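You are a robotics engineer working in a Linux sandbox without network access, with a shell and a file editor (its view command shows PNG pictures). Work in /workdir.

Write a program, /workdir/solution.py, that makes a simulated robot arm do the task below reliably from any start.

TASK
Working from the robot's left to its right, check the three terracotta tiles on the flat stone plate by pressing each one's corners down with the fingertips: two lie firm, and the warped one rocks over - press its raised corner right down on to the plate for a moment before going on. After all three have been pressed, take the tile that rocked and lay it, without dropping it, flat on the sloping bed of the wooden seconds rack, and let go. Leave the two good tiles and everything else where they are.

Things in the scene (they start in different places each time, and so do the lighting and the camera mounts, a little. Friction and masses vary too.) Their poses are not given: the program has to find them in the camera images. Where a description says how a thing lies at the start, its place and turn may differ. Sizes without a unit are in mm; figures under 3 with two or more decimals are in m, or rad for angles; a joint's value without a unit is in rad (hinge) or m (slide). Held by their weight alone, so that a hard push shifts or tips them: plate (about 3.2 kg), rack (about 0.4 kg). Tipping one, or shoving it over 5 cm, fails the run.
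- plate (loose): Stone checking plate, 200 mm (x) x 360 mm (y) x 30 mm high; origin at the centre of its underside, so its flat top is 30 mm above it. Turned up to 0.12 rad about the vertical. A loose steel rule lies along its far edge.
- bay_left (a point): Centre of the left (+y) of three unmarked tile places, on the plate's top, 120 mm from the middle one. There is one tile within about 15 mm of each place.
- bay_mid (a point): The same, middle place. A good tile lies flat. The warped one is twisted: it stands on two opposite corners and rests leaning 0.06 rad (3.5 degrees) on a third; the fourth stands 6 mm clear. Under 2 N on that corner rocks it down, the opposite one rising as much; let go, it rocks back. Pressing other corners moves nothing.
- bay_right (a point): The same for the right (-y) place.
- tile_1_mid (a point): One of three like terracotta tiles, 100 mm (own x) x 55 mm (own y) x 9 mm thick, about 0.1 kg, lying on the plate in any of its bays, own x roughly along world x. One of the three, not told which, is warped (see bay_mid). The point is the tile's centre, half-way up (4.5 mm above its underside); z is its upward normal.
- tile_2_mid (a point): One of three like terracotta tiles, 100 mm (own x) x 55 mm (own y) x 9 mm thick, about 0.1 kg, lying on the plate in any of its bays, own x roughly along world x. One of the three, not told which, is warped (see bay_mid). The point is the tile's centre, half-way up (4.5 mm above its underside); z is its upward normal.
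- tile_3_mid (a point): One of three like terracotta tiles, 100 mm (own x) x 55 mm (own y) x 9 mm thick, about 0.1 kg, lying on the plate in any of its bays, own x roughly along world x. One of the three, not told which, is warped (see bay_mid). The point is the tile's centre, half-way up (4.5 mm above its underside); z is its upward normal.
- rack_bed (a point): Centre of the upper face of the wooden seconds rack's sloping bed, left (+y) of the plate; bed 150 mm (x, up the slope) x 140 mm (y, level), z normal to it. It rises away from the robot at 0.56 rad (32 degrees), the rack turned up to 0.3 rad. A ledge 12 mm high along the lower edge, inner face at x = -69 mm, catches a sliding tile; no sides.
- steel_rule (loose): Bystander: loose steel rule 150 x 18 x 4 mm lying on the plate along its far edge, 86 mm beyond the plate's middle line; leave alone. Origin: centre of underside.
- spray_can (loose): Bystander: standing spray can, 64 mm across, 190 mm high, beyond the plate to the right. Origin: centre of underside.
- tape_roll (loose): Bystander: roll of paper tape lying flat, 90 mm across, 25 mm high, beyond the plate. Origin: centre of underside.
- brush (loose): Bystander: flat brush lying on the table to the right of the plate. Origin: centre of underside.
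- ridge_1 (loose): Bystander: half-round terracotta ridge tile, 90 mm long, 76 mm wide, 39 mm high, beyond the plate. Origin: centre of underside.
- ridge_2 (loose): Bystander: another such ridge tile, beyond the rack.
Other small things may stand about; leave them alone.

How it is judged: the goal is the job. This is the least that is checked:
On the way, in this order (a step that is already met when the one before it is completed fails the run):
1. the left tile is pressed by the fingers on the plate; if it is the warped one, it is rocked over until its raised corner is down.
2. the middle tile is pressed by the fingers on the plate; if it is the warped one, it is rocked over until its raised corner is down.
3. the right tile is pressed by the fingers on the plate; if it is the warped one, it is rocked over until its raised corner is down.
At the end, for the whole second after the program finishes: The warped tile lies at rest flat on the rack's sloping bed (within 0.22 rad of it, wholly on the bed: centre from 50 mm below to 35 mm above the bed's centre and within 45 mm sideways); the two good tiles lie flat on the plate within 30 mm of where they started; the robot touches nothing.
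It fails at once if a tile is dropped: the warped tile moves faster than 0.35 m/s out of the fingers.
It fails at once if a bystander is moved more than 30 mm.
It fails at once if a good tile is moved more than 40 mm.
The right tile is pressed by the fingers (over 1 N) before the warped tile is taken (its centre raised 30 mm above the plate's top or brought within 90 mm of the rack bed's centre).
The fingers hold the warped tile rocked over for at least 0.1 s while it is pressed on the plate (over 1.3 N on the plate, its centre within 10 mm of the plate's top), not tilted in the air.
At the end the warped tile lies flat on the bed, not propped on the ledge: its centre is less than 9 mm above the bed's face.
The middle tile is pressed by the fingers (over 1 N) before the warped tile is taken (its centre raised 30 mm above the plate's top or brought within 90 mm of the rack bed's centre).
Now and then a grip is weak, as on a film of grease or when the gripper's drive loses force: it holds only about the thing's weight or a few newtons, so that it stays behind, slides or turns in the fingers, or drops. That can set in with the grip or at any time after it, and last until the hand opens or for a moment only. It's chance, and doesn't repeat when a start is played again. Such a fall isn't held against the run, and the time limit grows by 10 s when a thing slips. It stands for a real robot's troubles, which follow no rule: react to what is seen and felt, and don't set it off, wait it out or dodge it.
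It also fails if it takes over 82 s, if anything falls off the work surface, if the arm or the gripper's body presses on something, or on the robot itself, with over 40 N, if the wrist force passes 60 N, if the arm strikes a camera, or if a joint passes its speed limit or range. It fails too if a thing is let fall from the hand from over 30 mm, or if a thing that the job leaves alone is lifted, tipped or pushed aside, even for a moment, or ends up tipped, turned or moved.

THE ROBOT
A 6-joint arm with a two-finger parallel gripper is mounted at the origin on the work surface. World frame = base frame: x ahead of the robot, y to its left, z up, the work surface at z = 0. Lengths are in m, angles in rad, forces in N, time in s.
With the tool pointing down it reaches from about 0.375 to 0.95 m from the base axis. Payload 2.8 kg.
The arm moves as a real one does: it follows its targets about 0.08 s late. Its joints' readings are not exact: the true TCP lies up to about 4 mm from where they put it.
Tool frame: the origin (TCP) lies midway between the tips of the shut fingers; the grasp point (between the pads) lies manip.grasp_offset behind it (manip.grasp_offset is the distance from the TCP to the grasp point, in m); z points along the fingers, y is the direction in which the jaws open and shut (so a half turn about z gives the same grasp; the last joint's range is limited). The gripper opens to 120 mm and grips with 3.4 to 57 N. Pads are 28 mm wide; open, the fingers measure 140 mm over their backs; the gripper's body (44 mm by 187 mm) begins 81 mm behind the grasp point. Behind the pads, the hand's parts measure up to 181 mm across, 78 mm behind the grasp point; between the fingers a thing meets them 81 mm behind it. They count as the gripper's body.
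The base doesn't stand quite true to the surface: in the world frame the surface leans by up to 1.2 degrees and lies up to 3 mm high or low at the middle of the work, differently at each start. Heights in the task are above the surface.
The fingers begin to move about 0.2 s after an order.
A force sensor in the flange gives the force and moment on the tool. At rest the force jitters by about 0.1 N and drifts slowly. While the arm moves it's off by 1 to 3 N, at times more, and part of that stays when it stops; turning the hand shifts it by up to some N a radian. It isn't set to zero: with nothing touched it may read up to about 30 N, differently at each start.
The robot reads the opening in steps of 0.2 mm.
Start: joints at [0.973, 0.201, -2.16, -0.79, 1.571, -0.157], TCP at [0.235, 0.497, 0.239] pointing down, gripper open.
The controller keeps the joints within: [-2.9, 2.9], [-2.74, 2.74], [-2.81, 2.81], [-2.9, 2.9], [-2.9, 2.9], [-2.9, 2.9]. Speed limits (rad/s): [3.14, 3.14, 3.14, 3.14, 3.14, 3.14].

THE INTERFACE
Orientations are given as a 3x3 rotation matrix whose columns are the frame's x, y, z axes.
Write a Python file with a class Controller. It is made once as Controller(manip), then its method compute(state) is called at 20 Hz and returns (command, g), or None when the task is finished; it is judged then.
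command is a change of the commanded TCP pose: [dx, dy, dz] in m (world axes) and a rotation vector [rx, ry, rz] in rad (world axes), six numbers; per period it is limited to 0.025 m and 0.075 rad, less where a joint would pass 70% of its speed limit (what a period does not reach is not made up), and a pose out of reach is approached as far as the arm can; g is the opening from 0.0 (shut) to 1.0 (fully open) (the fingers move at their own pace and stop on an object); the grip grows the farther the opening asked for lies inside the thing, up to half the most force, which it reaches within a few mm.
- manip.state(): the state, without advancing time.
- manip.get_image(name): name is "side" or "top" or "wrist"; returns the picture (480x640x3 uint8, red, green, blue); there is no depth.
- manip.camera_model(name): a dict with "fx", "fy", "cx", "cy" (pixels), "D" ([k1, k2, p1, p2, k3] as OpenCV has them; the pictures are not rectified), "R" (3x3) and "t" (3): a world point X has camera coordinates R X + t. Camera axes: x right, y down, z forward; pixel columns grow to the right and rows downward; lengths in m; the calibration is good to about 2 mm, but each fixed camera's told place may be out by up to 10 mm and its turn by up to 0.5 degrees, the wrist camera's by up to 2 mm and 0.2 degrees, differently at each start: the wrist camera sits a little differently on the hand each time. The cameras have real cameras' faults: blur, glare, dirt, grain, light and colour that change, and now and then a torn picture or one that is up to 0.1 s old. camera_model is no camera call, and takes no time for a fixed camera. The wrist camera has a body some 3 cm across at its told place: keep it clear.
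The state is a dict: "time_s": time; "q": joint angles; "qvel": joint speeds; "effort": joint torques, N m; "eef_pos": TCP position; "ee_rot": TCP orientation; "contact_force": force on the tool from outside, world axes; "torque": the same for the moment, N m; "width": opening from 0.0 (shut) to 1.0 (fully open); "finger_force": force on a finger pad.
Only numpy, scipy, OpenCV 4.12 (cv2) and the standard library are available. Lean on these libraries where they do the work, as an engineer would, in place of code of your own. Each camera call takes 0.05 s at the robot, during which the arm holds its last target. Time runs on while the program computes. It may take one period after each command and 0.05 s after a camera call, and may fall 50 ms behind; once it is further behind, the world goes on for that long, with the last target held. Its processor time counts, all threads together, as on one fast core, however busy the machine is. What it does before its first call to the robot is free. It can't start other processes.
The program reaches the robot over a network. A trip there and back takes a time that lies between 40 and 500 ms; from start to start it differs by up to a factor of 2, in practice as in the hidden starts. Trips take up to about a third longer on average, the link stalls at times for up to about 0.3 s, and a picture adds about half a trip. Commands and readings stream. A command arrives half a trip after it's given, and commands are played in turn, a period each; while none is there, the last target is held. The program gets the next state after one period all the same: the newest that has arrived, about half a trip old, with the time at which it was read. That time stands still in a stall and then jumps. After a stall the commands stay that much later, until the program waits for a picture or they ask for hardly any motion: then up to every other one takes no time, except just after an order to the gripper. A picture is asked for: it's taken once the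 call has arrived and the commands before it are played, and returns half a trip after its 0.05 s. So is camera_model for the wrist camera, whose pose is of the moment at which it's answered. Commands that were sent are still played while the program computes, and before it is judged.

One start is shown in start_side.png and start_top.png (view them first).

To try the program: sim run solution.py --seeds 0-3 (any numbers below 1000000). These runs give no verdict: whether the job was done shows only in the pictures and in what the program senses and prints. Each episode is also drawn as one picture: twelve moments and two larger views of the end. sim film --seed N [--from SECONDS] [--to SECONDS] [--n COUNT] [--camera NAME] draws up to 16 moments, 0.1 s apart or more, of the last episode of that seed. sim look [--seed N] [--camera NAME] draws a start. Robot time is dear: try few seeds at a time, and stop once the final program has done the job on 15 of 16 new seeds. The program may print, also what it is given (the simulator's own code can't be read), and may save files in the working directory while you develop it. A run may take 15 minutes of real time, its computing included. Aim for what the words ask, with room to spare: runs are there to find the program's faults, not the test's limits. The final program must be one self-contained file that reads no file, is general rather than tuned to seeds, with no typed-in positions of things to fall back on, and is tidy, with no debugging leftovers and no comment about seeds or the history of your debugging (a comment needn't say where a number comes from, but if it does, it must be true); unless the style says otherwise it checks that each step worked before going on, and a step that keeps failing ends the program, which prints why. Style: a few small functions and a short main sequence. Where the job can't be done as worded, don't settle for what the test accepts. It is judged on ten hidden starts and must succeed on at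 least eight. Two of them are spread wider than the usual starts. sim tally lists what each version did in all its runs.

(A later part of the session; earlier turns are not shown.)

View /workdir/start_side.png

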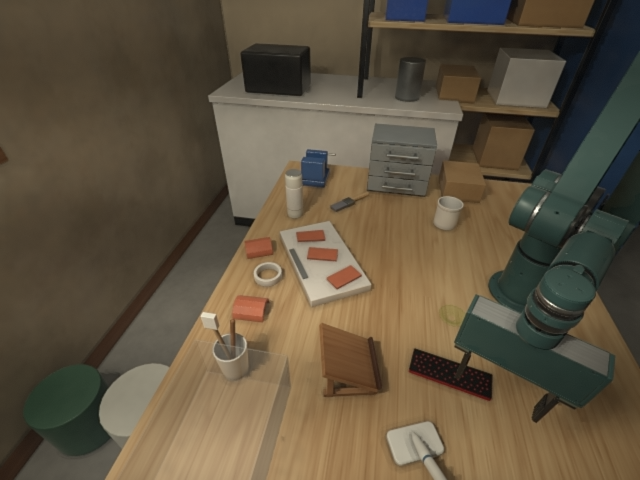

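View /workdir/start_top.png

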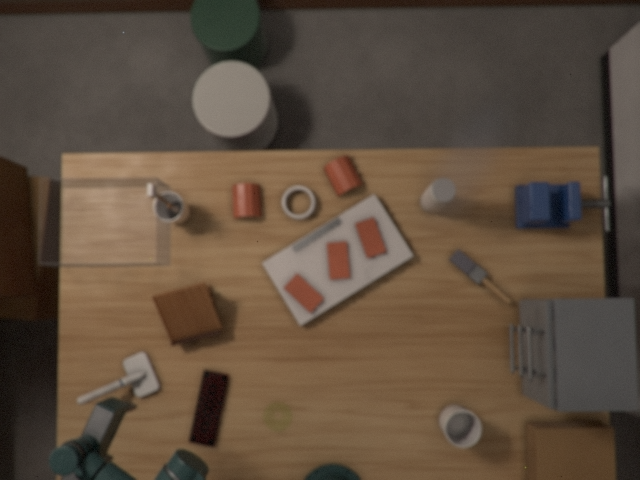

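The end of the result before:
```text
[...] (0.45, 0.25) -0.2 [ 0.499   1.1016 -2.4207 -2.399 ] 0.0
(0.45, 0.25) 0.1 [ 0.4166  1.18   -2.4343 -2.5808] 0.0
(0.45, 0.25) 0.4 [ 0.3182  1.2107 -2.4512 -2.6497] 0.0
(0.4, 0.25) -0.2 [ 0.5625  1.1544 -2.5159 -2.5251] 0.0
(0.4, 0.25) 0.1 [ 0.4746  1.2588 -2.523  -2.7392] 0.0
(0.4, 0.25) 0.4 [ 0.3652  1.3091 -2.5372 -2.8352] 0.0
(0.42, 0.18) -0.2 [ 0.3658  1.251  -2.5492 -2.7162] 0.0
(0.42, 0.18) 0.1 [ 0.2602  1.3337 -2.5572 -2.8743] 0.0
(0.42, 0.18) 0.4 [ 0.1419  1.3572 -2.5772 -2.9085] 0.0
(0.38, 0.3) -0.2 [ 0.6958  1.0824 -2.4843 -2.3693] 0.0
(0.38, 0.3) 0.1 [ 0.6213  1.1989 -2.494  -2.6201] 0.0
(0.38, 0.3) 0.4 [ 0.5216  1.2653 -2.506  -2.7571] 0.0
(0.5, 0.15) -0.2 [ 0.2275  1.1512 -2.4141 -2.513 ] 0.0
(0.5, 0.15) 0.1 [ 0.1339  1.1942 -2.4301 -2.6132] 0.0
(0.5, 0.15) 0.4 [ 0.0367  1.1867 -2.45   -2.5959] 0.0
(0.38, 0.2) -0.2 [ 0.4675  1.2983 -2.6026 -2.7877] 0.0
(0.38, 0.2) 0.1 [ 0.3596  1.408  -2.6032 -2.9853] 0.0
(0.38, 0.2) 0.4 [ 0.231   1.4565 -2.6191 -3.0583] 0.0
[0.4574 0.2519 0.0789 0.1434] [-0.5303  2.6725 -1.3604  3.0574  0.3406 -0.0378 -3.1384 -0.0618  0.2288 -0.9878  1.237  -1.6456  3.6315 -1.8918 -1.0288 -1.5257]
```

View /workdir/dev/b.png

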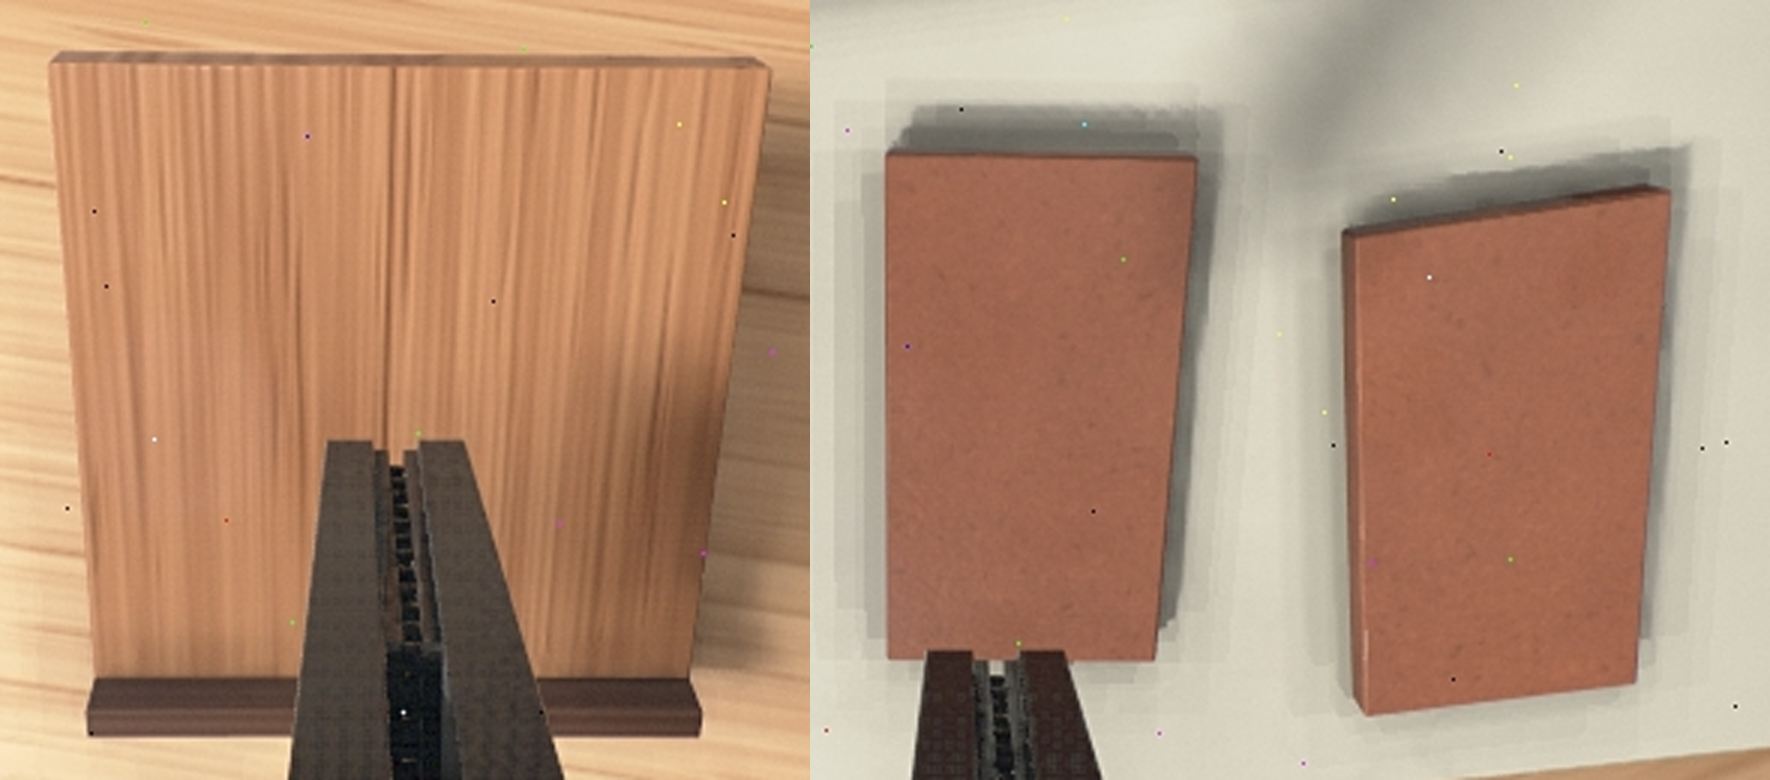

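```bash
cd /workdir; cat > dev/vis.py <<'E'
import cv2
import numpy as np
from scipy.ndimage import distance_transform_edt, gaussian_filter1d, map_coordinates
from scipy.optimize import least_squares
from scipy.spatial.transform import Rotation

cv2.setNumThreads(1)
TILE = np.array([0.100, 0.055, 0.009])
PLATE = np.array([0.200, 0.360, 0.030])
SLOPE=.56
BED_HEIGHT=.077
def turn(yaw, pitch=0.0):
    return Rotation.from_euler("ZY", [yaw, -pitch]).as_matrix()

RED, WARM, CLAY, LIGHT = np.float32([[1, -1, 0], [1, 0, -1], [1, -1.6, 0.6], [0.4, 0.4, 0.2]])
class View:
    def __init__(self, image, model):
        self.log = np.log(cv2.medianBlur(image, 3).astype(np.float32) + 8)
        self.m = model
        self.R, self.t = np.array(model["R"]), np.array(model["t"])

    def project(self, points):
        m = self.m
        c = points @ self.R.T + self.t
        n = c[..., :2] / c[..., 2:]
        r2 = (n * n).sum(-1, keepdims=True)
        return n * (1 + m["D"][0] * r2 + m["D"][1] * r2 ** 2) * [m["fx"], m["fy"]] + [m["cx"], m["cy"]]

    def sample(self, points):
        return cv2.remap(self.log, self.project(points).astype(np.float32), None, cv2.INTER_LINEAR, borderMode=cv2.BORDER_REPLICATE)

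def grid(centre, reach, step, R=np.eye(3)):
    x, y = (step * np.arange(-round(r / step), round(r / step) + 1) for r in reach)
    return centre + x[:, None, None] * R[:, 0] + y[None, :, None] * R[:, 1]

def find_rectangle(view, colour, size, near, reach, yaws, step, rim=0.012, pitch=0.0, allowed=None):
    """Best place for a rectangle that has more of the colour than the rim on each of its sides."""
    best = (-np.inf, None, None)
    n = [2 * round(s / step / 2 - 0.5) + 1 for s in size[:2]]
    w = 2 * round(rim / step / 2 - 0.5) + 1
    for yaw in yaws:
        points = grid(near, reach + np.array(size[:2]) / 2 + rim, step, turn(yaw, pitch))
        f = view.sample(points) @ colour
        steps = []
        for axis, box in enumerate([(n[1], w), (w, n[0])]):
            strip = cv2.blur(f, box)
            steps += [np.roll(strip, s * ((n[axis] - w) // 2), axis) - np.roll(strip, s * ((n[axis] + w) // 2), axis) for s in (1, -1)]
        score = np.mean(np.sign(steps) * np.sqrt(np.abs(steps)), 0)
        score[np.linalg.norm(points - near, axis=-1) > reach] = -np.inf
        if allowed: score[~allowed(points)] = -np.inf
        at = np.unravel_index(score.argmax(), score.shape)
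        if score[at] > best[0]:
            best = (score[at], points[at], yaw)
    return best

def survey(top):
    s, plate, yaw = find_rectangle(top, -WARM, PLATE, np.array([.62,0,.03]), .35, np.arange(-.9,.91,.1), .006, .018)
    s, plate, yaw = find_rectangle(top, -WARM, PLATE, plate, .02, yaw+np.arange(-.08,.081,.02), .003)
    tiles=[find_rectangle(top, RED, TILE, plate+turn(yaw)@[0,y,.009], .05, yaw+np.arange(-.8,.81,.08), .0025, .0125) for y in (.12,0,-.12)]
    Rp=turn(yaw)
    ok=lambda p: (p[...,1]>plate[1]+.1)&((np.abs((p-plate)@Rp)[...,:2]>PLATE[:2]/2+.04).any(-1))
    rack=find_rectangle(top, RED-.15*LIGHT, (.135,.145), np.array([plate[0],plate[1]+.4,BED_HEIGHT]), .3, np.arange(-.6,.61,.1), .005,.015,allowed=ok)
    return (s,plate,yaw),tiles,rack
E
cat > dev/t2.py <<'E'
import sys,pickle,time;sys.path.insert(0,'dev')
from vis import *
np.set_printoptions(precision=3,suppress=True,linewidth=160)
log,pics=pickle.load(open('dev/p1.pkl','rb'))
for n,im,c,st in pics[2:]: print(1000*st['ee_rot'].T@(-c['R'].T@c['t']-st['eef_pos']))
c=pickle.load(open('dev/cams.pkl','rb'))['top'];out=[]
def rect(im,v,r,size):
    P=r[1]+np.array([[1,1,0],[1,-1,0],[-1,-1,0],[-1,1,0]])*np.r_[size[:2],0]/2@turn(r[2]).T
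    cv2.polylines(im,[(v.project(P)*16).astype(np.int32)],True,(0,255,0),1,cv2.LINE_AA,4);return P
def gap(A,B):
    e=lambda P:np.concatenate([np.linspace(P[i],P[i-1],30) for i in range(4)])
    return np.linalg.norm(e(A)[:,None]-e(B),axis=-1).min()
for i in range(48):
    im=cv2.imread(f'dev/top/{i}.png');t=time.process_time();v=View(im[...,::-1].copy(),c)
    p,ts,r=survey(v);t=time.process_time()-t
    rect(im,v,p,PLATE);rect(im,v,r,(.135,.145));T=[rect(im,v,x,TILE) for x in ts]
    print(i,'%.2f'%t,np.array([p[0]]+[x[0] for x in ts]+[r[0]]),r[1][:2],round(r[2],2),ts[2][1][:2],round(min(gap(T[0],T[1]),gap(T[1],T[2])),3))
    out.append(im[150:380,160:480])
cv2.imwrite('dev/a.png',np.vstack([np.hstack(out[i:i+6]) for i in range(0,48,6)]))
E
python3 dev/t2.py
```

View /workdir/dev/a.png

```text
[  81.711   -4.439 -162.415]
[  81.708   -4.437 -162.409]
[  81.709   -4.44  -162.41 ]
[  81.7     -4.408 -162.386]
[  81.71    -4.437 -162.41 ]
[  81.712   -4.438 -162.412]
0 0.29 [0.548 0.503 0.494 0.501 0.314] [0.464 0.256] 0.2 [ 0.577 -0.32 ] 0.027
1 0.29 [0.557 0.507 0.508 0.514 0.317] [0.503 0.172] 0.2 [ 0.663 -0.271] 0.036
2 0.28 [0.542 0.496 0.494 0.495 0.365] [0.514 0.301] -0.0 [ 0.598 -0.143] 0.038
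3 0.28 [0.582 0.492 0.495 0.504 0.449] [0.292 0.293] 0.6 [ 0.43  -0.229] 0.042
4 0.29 [0.566 0.519 0.528 0.53  0.248] [0.338 0.243] -0.2 [ 0.6   -0.346] 0.036
5 0.29 [0.524 0.501 0.507 0.512 0.349] [0.545 0.376] 0.2 [ 0.674 -0.242] 0.035
6 0.28 [0.563 0.534 0.533 0.535 0.279] [0.528 0.248] 0.2 [ 0.634 -0.147] 0.047
7 0.28 [0.598 0.525 0.529 0.535 0.357] [0.552 0.119] 0.1 [ 0.506 -0.334] 0.041
8 0.29 [0.55  0.481 0.495 0.477 0.332] [0.465 0.282] -0.1 [ 0.548 -0.174] 0.058
9 0.29 [0.558 0.504 0.505 0.505 0.296] [0.672 0.208] 0.3 [ 0.519 -0.192] 0.048
10 0.28 [0.59  0.526 0.528 0.531 0.281] [0.354 0.376] -0.6 [ 0.672 -0.138] 0.041
11 0.28 [0.421 0.424 0.434 0.409 0.235] [0.665 0.252] 0.1 [ 0.499 -0.34 ] 0.037
12 0.28 [0.58  0.49  0.492 0.466 0.34 ] [0.265 0.322] 0.6 [ 0.479 -0.279] 0.049
13 0.29 [0.537 0.47  0.473 0.471 0.292] [0.662 0.165] 0.3 [ 0.512 -0.251] 0.028
14 0.29 [0.513 0.503 0.508 0.498 0.334] [0.702 0.262] -0.1 [ 0.528 -0.179] 0.059
15 0.28 [0.522 0.525 0.52  0.51  0.341] [0.557 0.313] 0.2 [ 0.572 -0.247] 0.032
16 0.29 [0.587 0.511 0.509 0.484 0.337] [0.479 0.223] -0.0 [ 0.58  -0.195] 0.027
17 0.29 [0.501 0.504 0.501 0.48  0.387] [0.28  0.301] 0.6 [ 0.504 -0.21 ] 0.029
18 0.30 [0.56  0.521 0.524 0.523 0.349] [0.298 0.304] 0.6 [ 0.456 -0.254] 0.053
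19 0.32 [0.551 0.493 0.486 0.446 0.318] [0.434 0.298] 0.2 [ 0.554 -0.207] 0.039
20 0.32 [0.554 0.497 0.487 0.472 0.343] [0.276 0.322] 0.6 [ 0.535 -0.283] 0.047
21 0.33 [0.551 0.517 0.524 0.522 0.347] [0.459 0.364] 0.1 [ 0.528 -0.123] 0.053
22 0.33 [0.497 0.387 0.403 0.525 0.389] [0.571 0.258] 0.1 [ 0.637 -0.147] 0.029
23 0.33 [0.584 0.526 0.522 0.499 0.385] [0.291 0.315] 0.6 [ 0.58  -0.251] 0.036
24 0.33 [0.591 0.511 0.515 0.519 0.401] [0.266 0.299] 0.6 [ 0.449 -0.305] 0.03
25 0.32 [0.505 0.481 0.467 0.473 0.333] [0.538 0.212] 0.1 [ 0.604 -0.242] 0.029
26 0.31 [0.538 0.5   0.508 0.509 0.327] [0.28  0.308] 0.6 [ 0.541 -0.225] 0.047
27 0.30 [0.585 0.501 0.504 0.51  0.356] [0.63  0.298] 0.2 [ 0.602 -0.171] 0.036
28 0.31 [0.491 0.495 0.487 0.45  0.355] [0.525 0.194] 0.2 [ 0.614 -0.228] 0.051
29 0.32 [0.59  0.54  0.543 0.549 0.315] [0.623 0.26 ] -0.0 [ 0.66  -0.174] 0.029
30 0.31 [0.566 0.507 0.495 0.493 0.381] [0.495 0.211] 0.1 [ 0.486 -0.262] 0.047
31 0.32 [0.514 0.506 0.495 0.508 0.27 ] [0.267 0.334] 0.6 [ 0.458 -0.248] 0.034
32 0.32 [0.463 0.483 0.491 0.485 0.293] [0.631 0.194] 0.3 [ 0.672 -0.242] 0.036
33 0.33 [0.582 0.497 0.501 0.497 0.305] [0.343 0.357] -0.6 [ 0.553 -0.213] 0.035
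34 0.32 [0.59  0.521 0.516 0.532 0.366] [0.276 0.316] 0.6 [ 0.444 -0.168] 0.042
35 0.33 [0.506 0.502 0.486 0.495 0.343] [0.252 0.301] 0.6 [ 0.409 -0.223] 0.041
36 0.33 [0.556 0.518 0.512 0.509 0.343] [0.69  0.191] 0.1 [ 0.534 -0.213] 0.04
37 0.32 [0.577 0.531 0.531 0.537 0.36 ] [0.246 0.288] 0.6 [ 0.476 -0.333] 0.057
38 0.33 [0.593 0.511 0.512 0.514 0.387] [0.292 0.3  ] 0.6 [ 0.544 -0.274] 0.039
39 0.33 [0.465 0.525 0.52  0.504 0.364] [0.616 0.244] 0.2 [ 0.44  -0.181] 0.05
40 0.34 [0.544 0.488 0.488 0.481 0.367] [0.468 0.342] 0.1 [ 0.523 -0.261] 0.039
41 0.33 [0.355 0.389 0.401 0.424 0.311] [0.56 0.3 ] 0.1 [ 0.676 -0.194] 0.025
42 0.29 [0.545 0.492 0.468 0.467 0.327] [0.546 0.351] 0.2 [ 0.644 -0.215] 0.027
43 0.35 [0.578 0.512 0.524 0.524 0.386] [0.272 0.317] 0.6 [ 0.553 -0.214] 0.044
44 0.33 [0.524 0.517 0.516 0.519 0.27 ] [0.646 0.19 ] -0.0 [ 0.587 -0.267] 0.047
45 0.34 [0.565 0.494 0.502 0.5   0.342] [0.51  0.211] 0.2 [ 0.595 -0.244] 0.053
46 0.33 [0.538 0.514 0.519 0.518 0.235] [0.781 0.098] -0.4 [ 0.576 -0.305] 0.029
47 0.33 [0.57  0.527 0.522 0.533 0.365] [0.56  0.252] 0.3 [ 0.601 -0.158] 0.04
```

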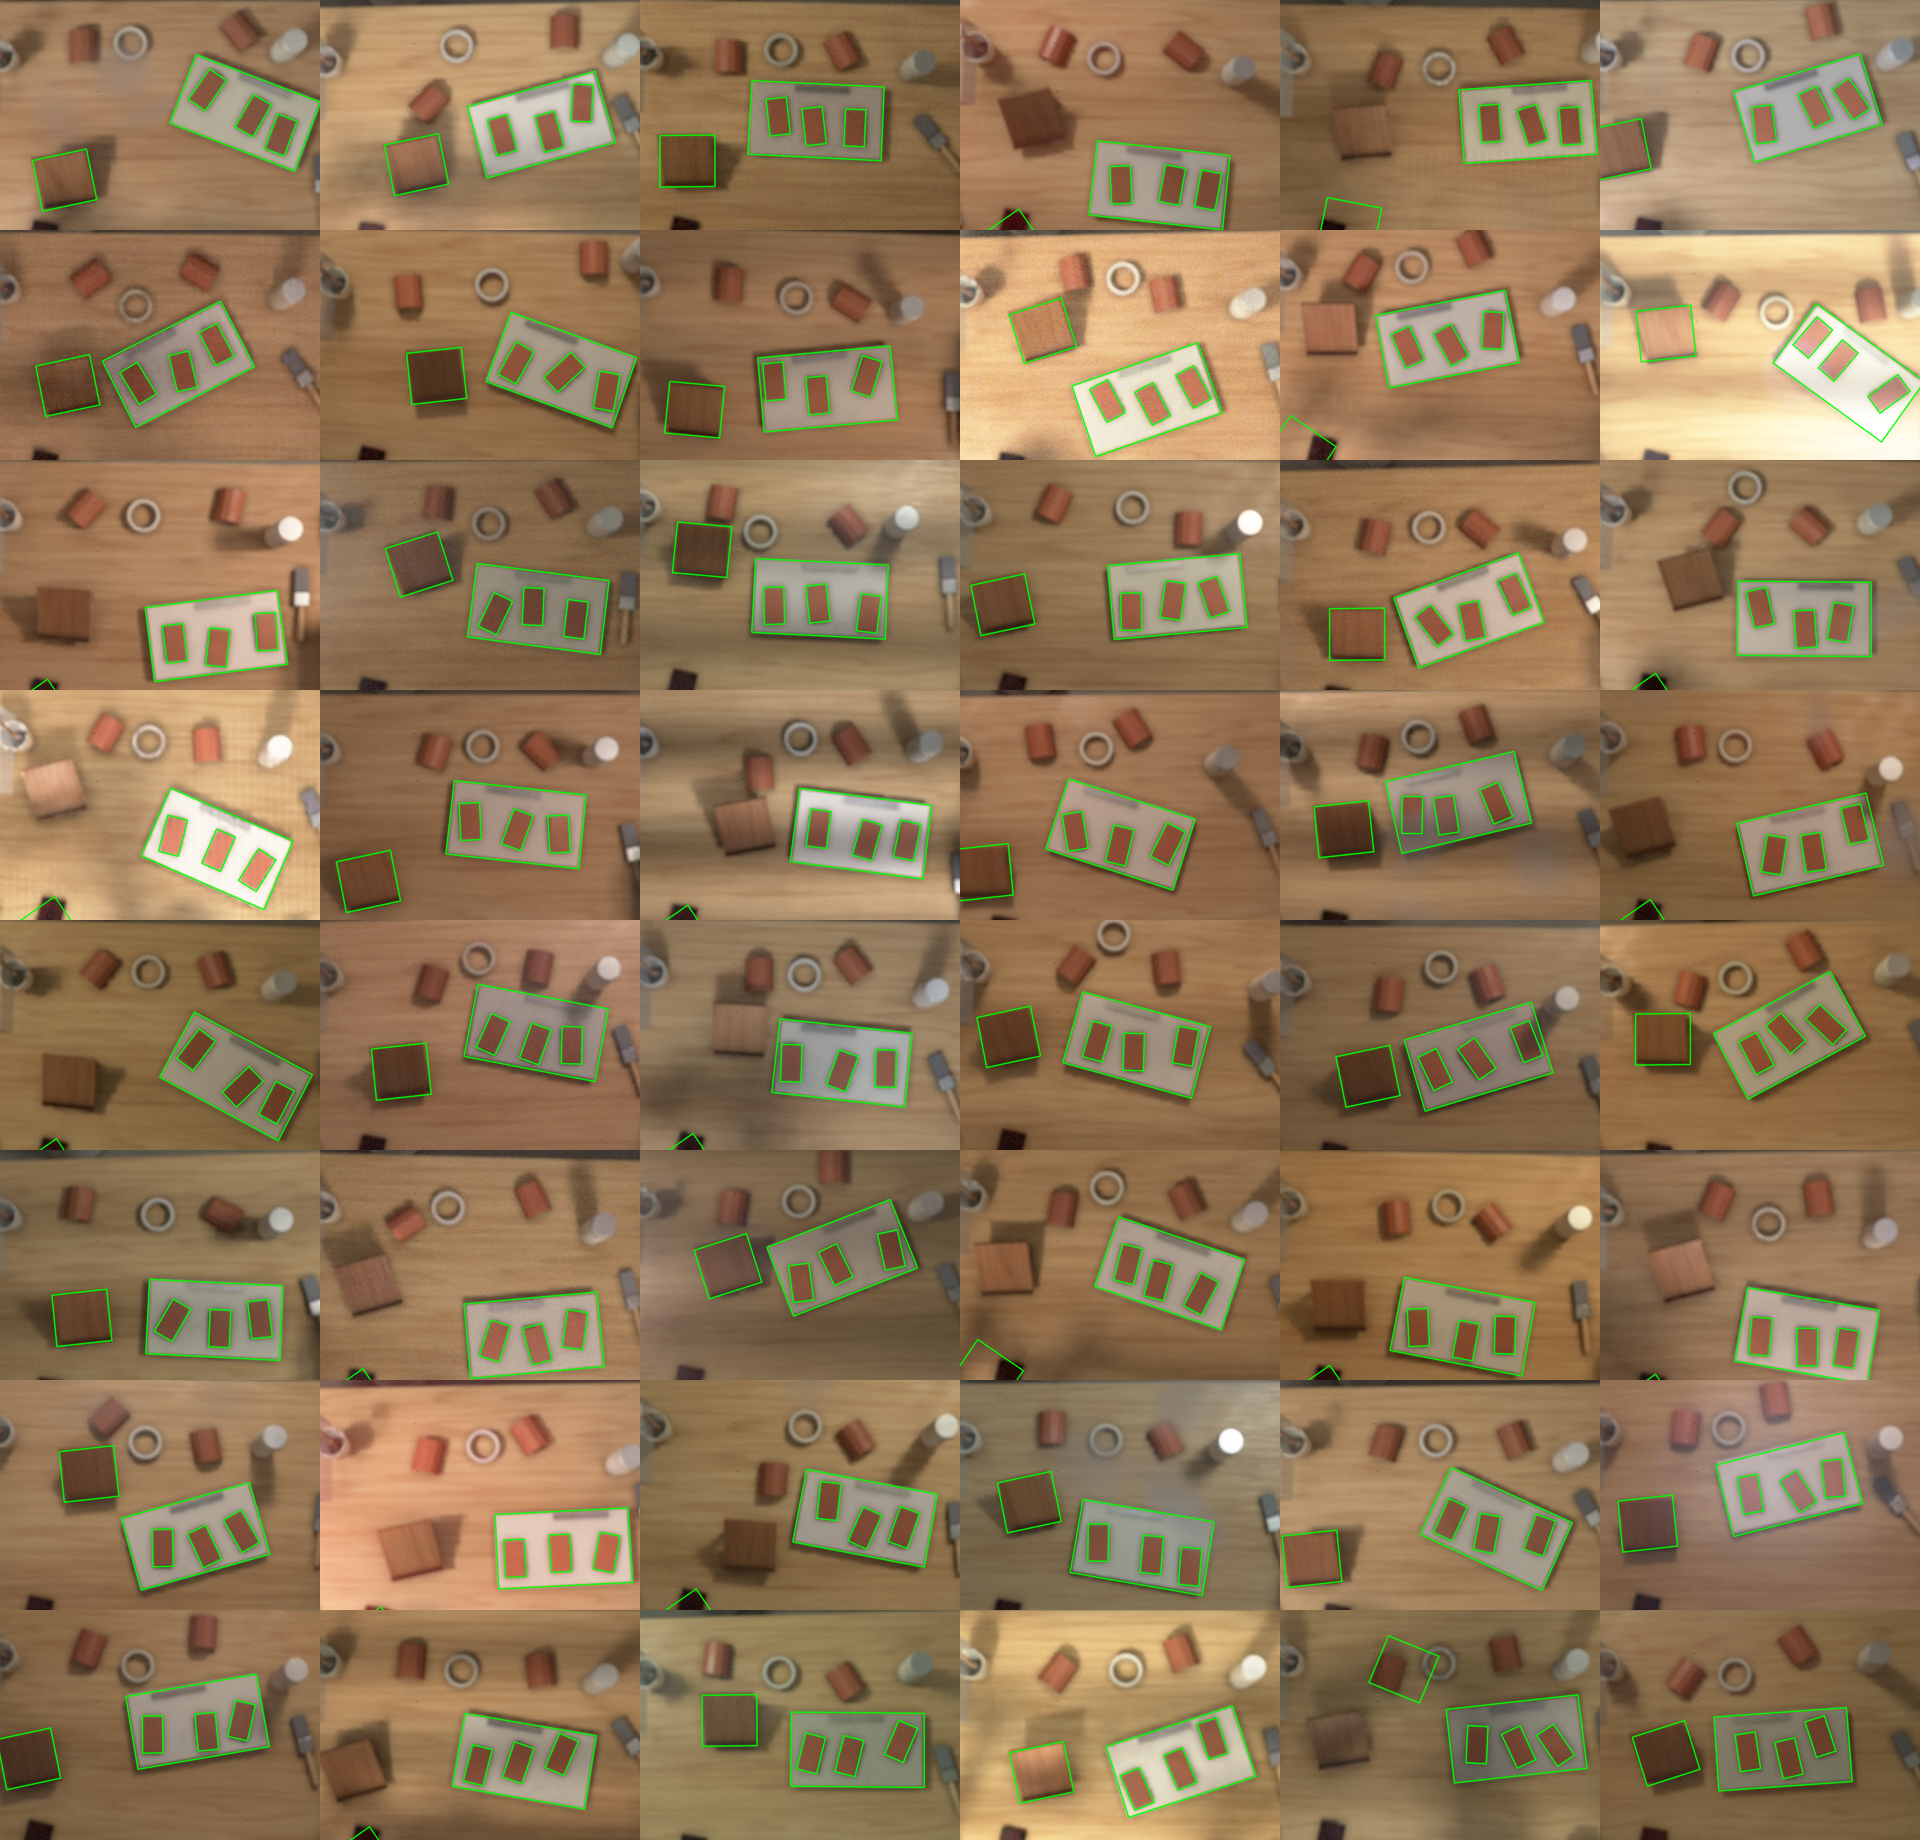

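```bash
cd /workdir; python3 - <<'E'
s=open('dev/vis.py').read()
s=s[:s.index('def find_rectangle')]+'''
def find_rectangle(view, colour, size, near, reach, yaws, step, rim=0.012, pitch=0.0, allowed=None):
    best = (-np.inf, None, None)
    nx, ny, w = (2 * int(s / step / 2) + 1 for s in (size[0], size[1], rim))
    for yaw in yaws:
        points = grid(near, reach + np.array(size[:2]) / 2 + rim, step, turn(yaw, pitch))
        f = view.sample(points) @ colour
        sides = []
        for axis, n, across, along in ((0, nx, (3, w), (ny, 1)), (1, ny, (w, 3), (1, nx))):
            strip = cv2.blur(f, across)
            for s in (1, -1):
                rise = np.roll(strip, s * (n - w) // 2, axis) - np.roll(strip, s * (n + w) // 2, axis)
                sides.append(cv2.blur(rise / (np.abs(rise) + 1), along))
        score = (np.mean(sides, 0) + np.min(sides, 0)) / 2
        score[np.linalg.norm(points - near, axis=-1) > reach] = -np.inf
        if allowed: score[~allowed(points)] = -np.inf
        at = np.unravel_index(score.argmax(), score.shape)
        if score[at] > best[0]:
            best = (score[at], points[at], yaw)
    return best

def survey(top):
    s, plate, yaw = find_rectangle(top, -5*WARM, PLATE, np.array([.62,0,.03]), .35, np.arange(-.9,.91,.1), .006, .018)
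    s, plate, yaw = find_rectangle(top, -5*WARM, PLATE, plate, .02, yaw+np.arange(-.08,.081,.02), .003)
    tiles=[find_rectangle(top, 5*RED, TILE, plate+turn(yaw)@[0,y,.009], .05, yaw+np.arange(-.8,.81,.08), .0025) for y in (.12,0,-.12)]
    Rp=turn(yaw)
    off=lambda p: (np.abs((p-plate)@Rp)[...,:2]>PLATE[:2]/2+.025).any(-1)
    rack=find_rectangle(top, 30*RED-3*LIGHT, (.135,.145), np.array([plate[0],plate[1]+.4,BED_HEIGHT]), .3, np.arange(-.6,.61,.1), .005,allowed=off)
    can=find_rectangle(top, -5*WARM, (.07,.08), np.array([plate[0]+.2,plate[1]-.2,.1]), .25, [-1.,-.5,0,.5], .005,allowed=lambda p:off(p)&(p[...,0]>plate[0]+.06)&(p[...,1]<plate[1]-.04))
    return (s,plate,yaw),tiles,rack,can
'''
open('dev/vis.py','w').write(s)
s=open('dev/t2.py').read()
s=s.replace('p,ts,r=','p,ts,r,cn=').replace("    out.append(im[150:380,160:480])","    rect(im,v,cn,(.07,.08));out.append(im[150:380,170:510])").replace("round(min(gap(T[0],T[1]),gap(T[1],T[2])),3))","round(cn[0],2),((cn[1]-ts[2][1])@turn(ts[2][2]))[:2])").replace("for n,im,c,st in pics[2:]","#")
open('dev/t2.py','w').write(s)
E
python3 dev/t2.py
```

View /workdir/dev/a.png

```text
0 0.39 [0.576 0.533 0.522 0.526 0.688] [0.464 0.256] 0.2 [ 0.577 -0.32 ] 0.44 [ 0.293 -0.204]
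1 0.39 [0.596 0.531 0.527 0.53  0.713] [0.502 0.177] 0.2 [ 0.661 -0.271] 0.41 [ 0.139 -0.33 ]
2 0.37 [0.583 0.526 0.528 0.525 0.742] [0.514 0.301] -0.0 [ 0.598 -0.143] 0.42 [ 0.171 -0.151]
3 0.37 [0.612 0.519 0.521 0.523 0.709] [0.623 0.23 ] 0.3 [ 0.432 -0.228] 0.41 [0.321 0.012]
4 0.36 [0.599 0.53  0.54  0.537 0.462] [0.594 0.21 ] 0.1 [ 0.6   -0.346] 0.43 [ 0.136 -0.285]
5 0.35 [0.574 0.534 0.545 0.549 0.717] [0.545 0.376] 0.2 [ 0.674 -0.242] 0.36 [ 0.032 -0.147]
6 0.35 [0.607 0.558 0.561 0.563 0.589] [0.528 0.248] 0.2 [ 0.634 -0.147] 0.32 [ 0.033 -0.215]
7 0.38 [0.629 0.561 0.562 0.563 0.741] [0.552 0.119] 0.1 [ 0.506 -0.334] 0.43 [ 0.305 -0.25 ]
8 0.35 [0.585 0.489 0.526 0.516 0.687] [0.468 0.282] -0.1 [ 0.547 -0.174] 0.32 [ 0.195 -0.049]
9 0.33 [0.603 0.529 0.535 0.535 0.649] [0.673 0.206] 0.3 [ 0.519 -0.191] 0.42 [ 0.126 -0.221]
10 0.34 [0.622 0.552 0.548 0.547 0.607] [0.681 0.287] -0.0 [ 0.672 -0.139] 0.42 [ 0.088 -0.153]
11 0.31 [0.406 0.435 0.439 0.426 0.574] [0.667 0.25 ] 0.1 [ 0.498 -0.34 ] 0.35 [0.177 0.175]
12 0.31 [0.616 0.519 0.515 0.492 0.662] [0.529 0.259] -0.1 [ 0.477 -0.277] 0.36 [ 0.25 -0.32]
13 0.36 [0.579 0.483 0.496 0.496 0.667] [0.662 0.165] 0.3 [ 0.512 -0.251] 0.39 [ 0.257 -0.031]
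14 0.33 [0.549 0.529 0.531 0.526 0.696] [0.697 0.263] -0.1 [ 0.528 -0.179] 0.27 [ 0.131 -0.183]
15 0.31 [0.561 0.552 0.538 0.532 0.735] [0.562 0.307] 0.2 [ 0.57  -0.247] 0.28 [ 0.149 -0.126]
16 0.34 [0.622 0.532 0.535 0.518 0.718] [0.479 0.223] -0.0 [ 0.58  -0.196] 0.38 [ 0.076 -0.173]
17 0.35 [0.489 0.527 0.531 0.502 0.675] [0.62  0.186] 0.3 [ 0.506 -0.209] 0.42 [ 0.276 -0.04 ]
18 0.33 [0.601 0.542 0.548 0.536 0.454] [0.291 0.305] 0.6 [ 0.456 -0.254] 0.4 [0.283 0.134]
19 0.34 [0.586 0.524 0.517 0.477 0.68 ] [0.432 0.298] 0.3 [ 0.551 -0.207] 0.35 [ 0.21  -0.114]
20 0.33 [0.592 0.519 0.508 0.492 0.677] [0.578 0.153] 0.2 [ 0.535 -0.282] 0.45 [ 0.32  -0.186]
21 0.33 [0.588 0.545 0.55  0.552 0.745] [0.46  0.369] -0.0 [ 0.528 -0.123] 0.35 [ 0.259 -0.023]
22 0.35 [0.521 0.307 0.412 0.557 0.769] [0.568 0.257] 0.1 [ 0.637 -0.147] 0.38 [ 0.059 -0.221]
23 0.33 [0.573 0.548 0.548 0.519 0.769] [0.573 0.309] 0.3 [ 0.581 -0.249] 0.33 [ 0.12 -0.09]
24 0.32 [0.625 0.531 0.532 0.538 0.732] [0.506 0.243] -0.1 [ 0.449 -0.306] 0.49 [ 0.412 -0.181]
25 0.32 [0.546 0.494 0.482 0.494 0.695] [0.538 0.212] 0.1 [ 0.604 -0.24 ] 0.27 [ 0.202 -0.332]
26 0.31 [0.567 0.516 0.52  0.527 0.447] [0.653 0.164] -0.0 [ 0.541 -0.225] 0.38 [ 0.199 -0.101]
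27 0.30 [0.619 0.523 0.519 0.529 0.757] [0.63  0.298] 0.2 [ 0.602 -0.171] 0.38 [ 0.189 -0.173]
28 0.31 [0.494 0.524 0.525 0.473 0.74 ] [0.525 0.194] 0.2 [ 0.614 -0.228] 0.26 [ 0.065 -0.116]
29 0.31 [0.618 0.567 0.568 0.577 0.669] [0.625 0.263] -0.1 [ 0.66  -0.173] 0.39 [-0.023 -0.215]
30 0.34 [0.607 0.528 0.522 0.52  0.744] [0.496 0.206] 0.2 [ 0.486 -0.262] 0.37 [ 0.257 -0.336]
31 0.35 [0.56  0.535 0.521 0.525 0.585] [0.584 0.3  ] 0.3 [ 0.458 -0.248] 0.4 [ 0.268 -0.017]
32 0.36 [0.486 0.516 0.523 0.518 0.665] [0.631 0.194] 0.3 [ 0.67 -0.24] 0.39 [ 0.097 -0.097]
33 0.34 [0.623 0.522 0.528 0.517 0.632] [0.628 0.308] 0.1 [ 0.555 -0.21 ] 0.42 [ 0.232 -0.014]
34 0.36 [0.614 0.547 0.524 0.555 0.741] [0.529 0.268] -0.0 [ 0.445 -0.167] 0.29 [ 0.311 -0.183]
35 0.36 [0.552 0.532 0.517 0.522 0.431] [0.256 0.298] 0.5 [ 0.409 -0.223] 0.33 [ 0.307 -0.025]
36 0.35 [0.599 0.535 0.533 0.53  0.71 ] [0.69  0.191] 0.1 [ 0.534 -0.213] 0.34 [ 0.173 -0.172]
37 0.35 [0.618 0.569 0.57  0.574 0.644] [0.488 0.181] 0.2 [ 0.476 -0.333] 0.4 [0.247 0.009]
38 0.36 [0.622 0.53  0.531 0.534 0.759] [0.5   0.136] -0.1 [ 0.544 -0.274] 0.34 [ 0.333 -0.215]
39 0.35 [0.448 0.538 0.536 0.522 0.76 ] [0.616 0.244] 0.2 [ 0.438 -0.181] 0.3 [ 0.161 -0.194]
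40 0.35 [0.582 0.512 0.513 0.51  0.722] [0.467 0.339] 0.1 [ 0.523 -0.262] 0.42 [0.213 0.001]
41 0.38 [0.352 0.407 0.42  0.447 0.679] [0.559 0.298] 0.1 [ 0.676 -0.196] 0.25 [ 0.077 -0.138]
42 0.36 [0.586 0.517 0.484 0.49  0.718] [0.545 0.35 ] 0.2 [ 0.641 -0.216] 0.3 [ 0.145 -0.088]
43 0.38 [0.616 0.536 0.55  0.543 0.678] [0.516 0.332] 0.3 [ 0.552 -0.214] 0.42 [ 0.214 -0.009]
44 0.33 [0.57  0.547 0.55  0.55  0.619] [0.646 0.19 ] -0.0 [ 0.586 -0.267] 0.43 [0.191 0.035]
45 0.34 [0.607 0.517 0.518 0.521 0.746] [0.514 0.212] 0.2 [ 0.595 -0.244] 0.4 [ 0.137 -0.132]
46 0.34 [0.582 0.54  0.553 0.547 0.548] [0.601 0.271] 0.2 [ 0.576 -0.305] 0.41 [ 0.155 -0.142]
47 0.34 [0.6   0.559 0.556 0.568 0.754] [0.56  0.252] 0.3 [ 0.601 -0.158] 0.39 [ 0.162 -0.195]
```

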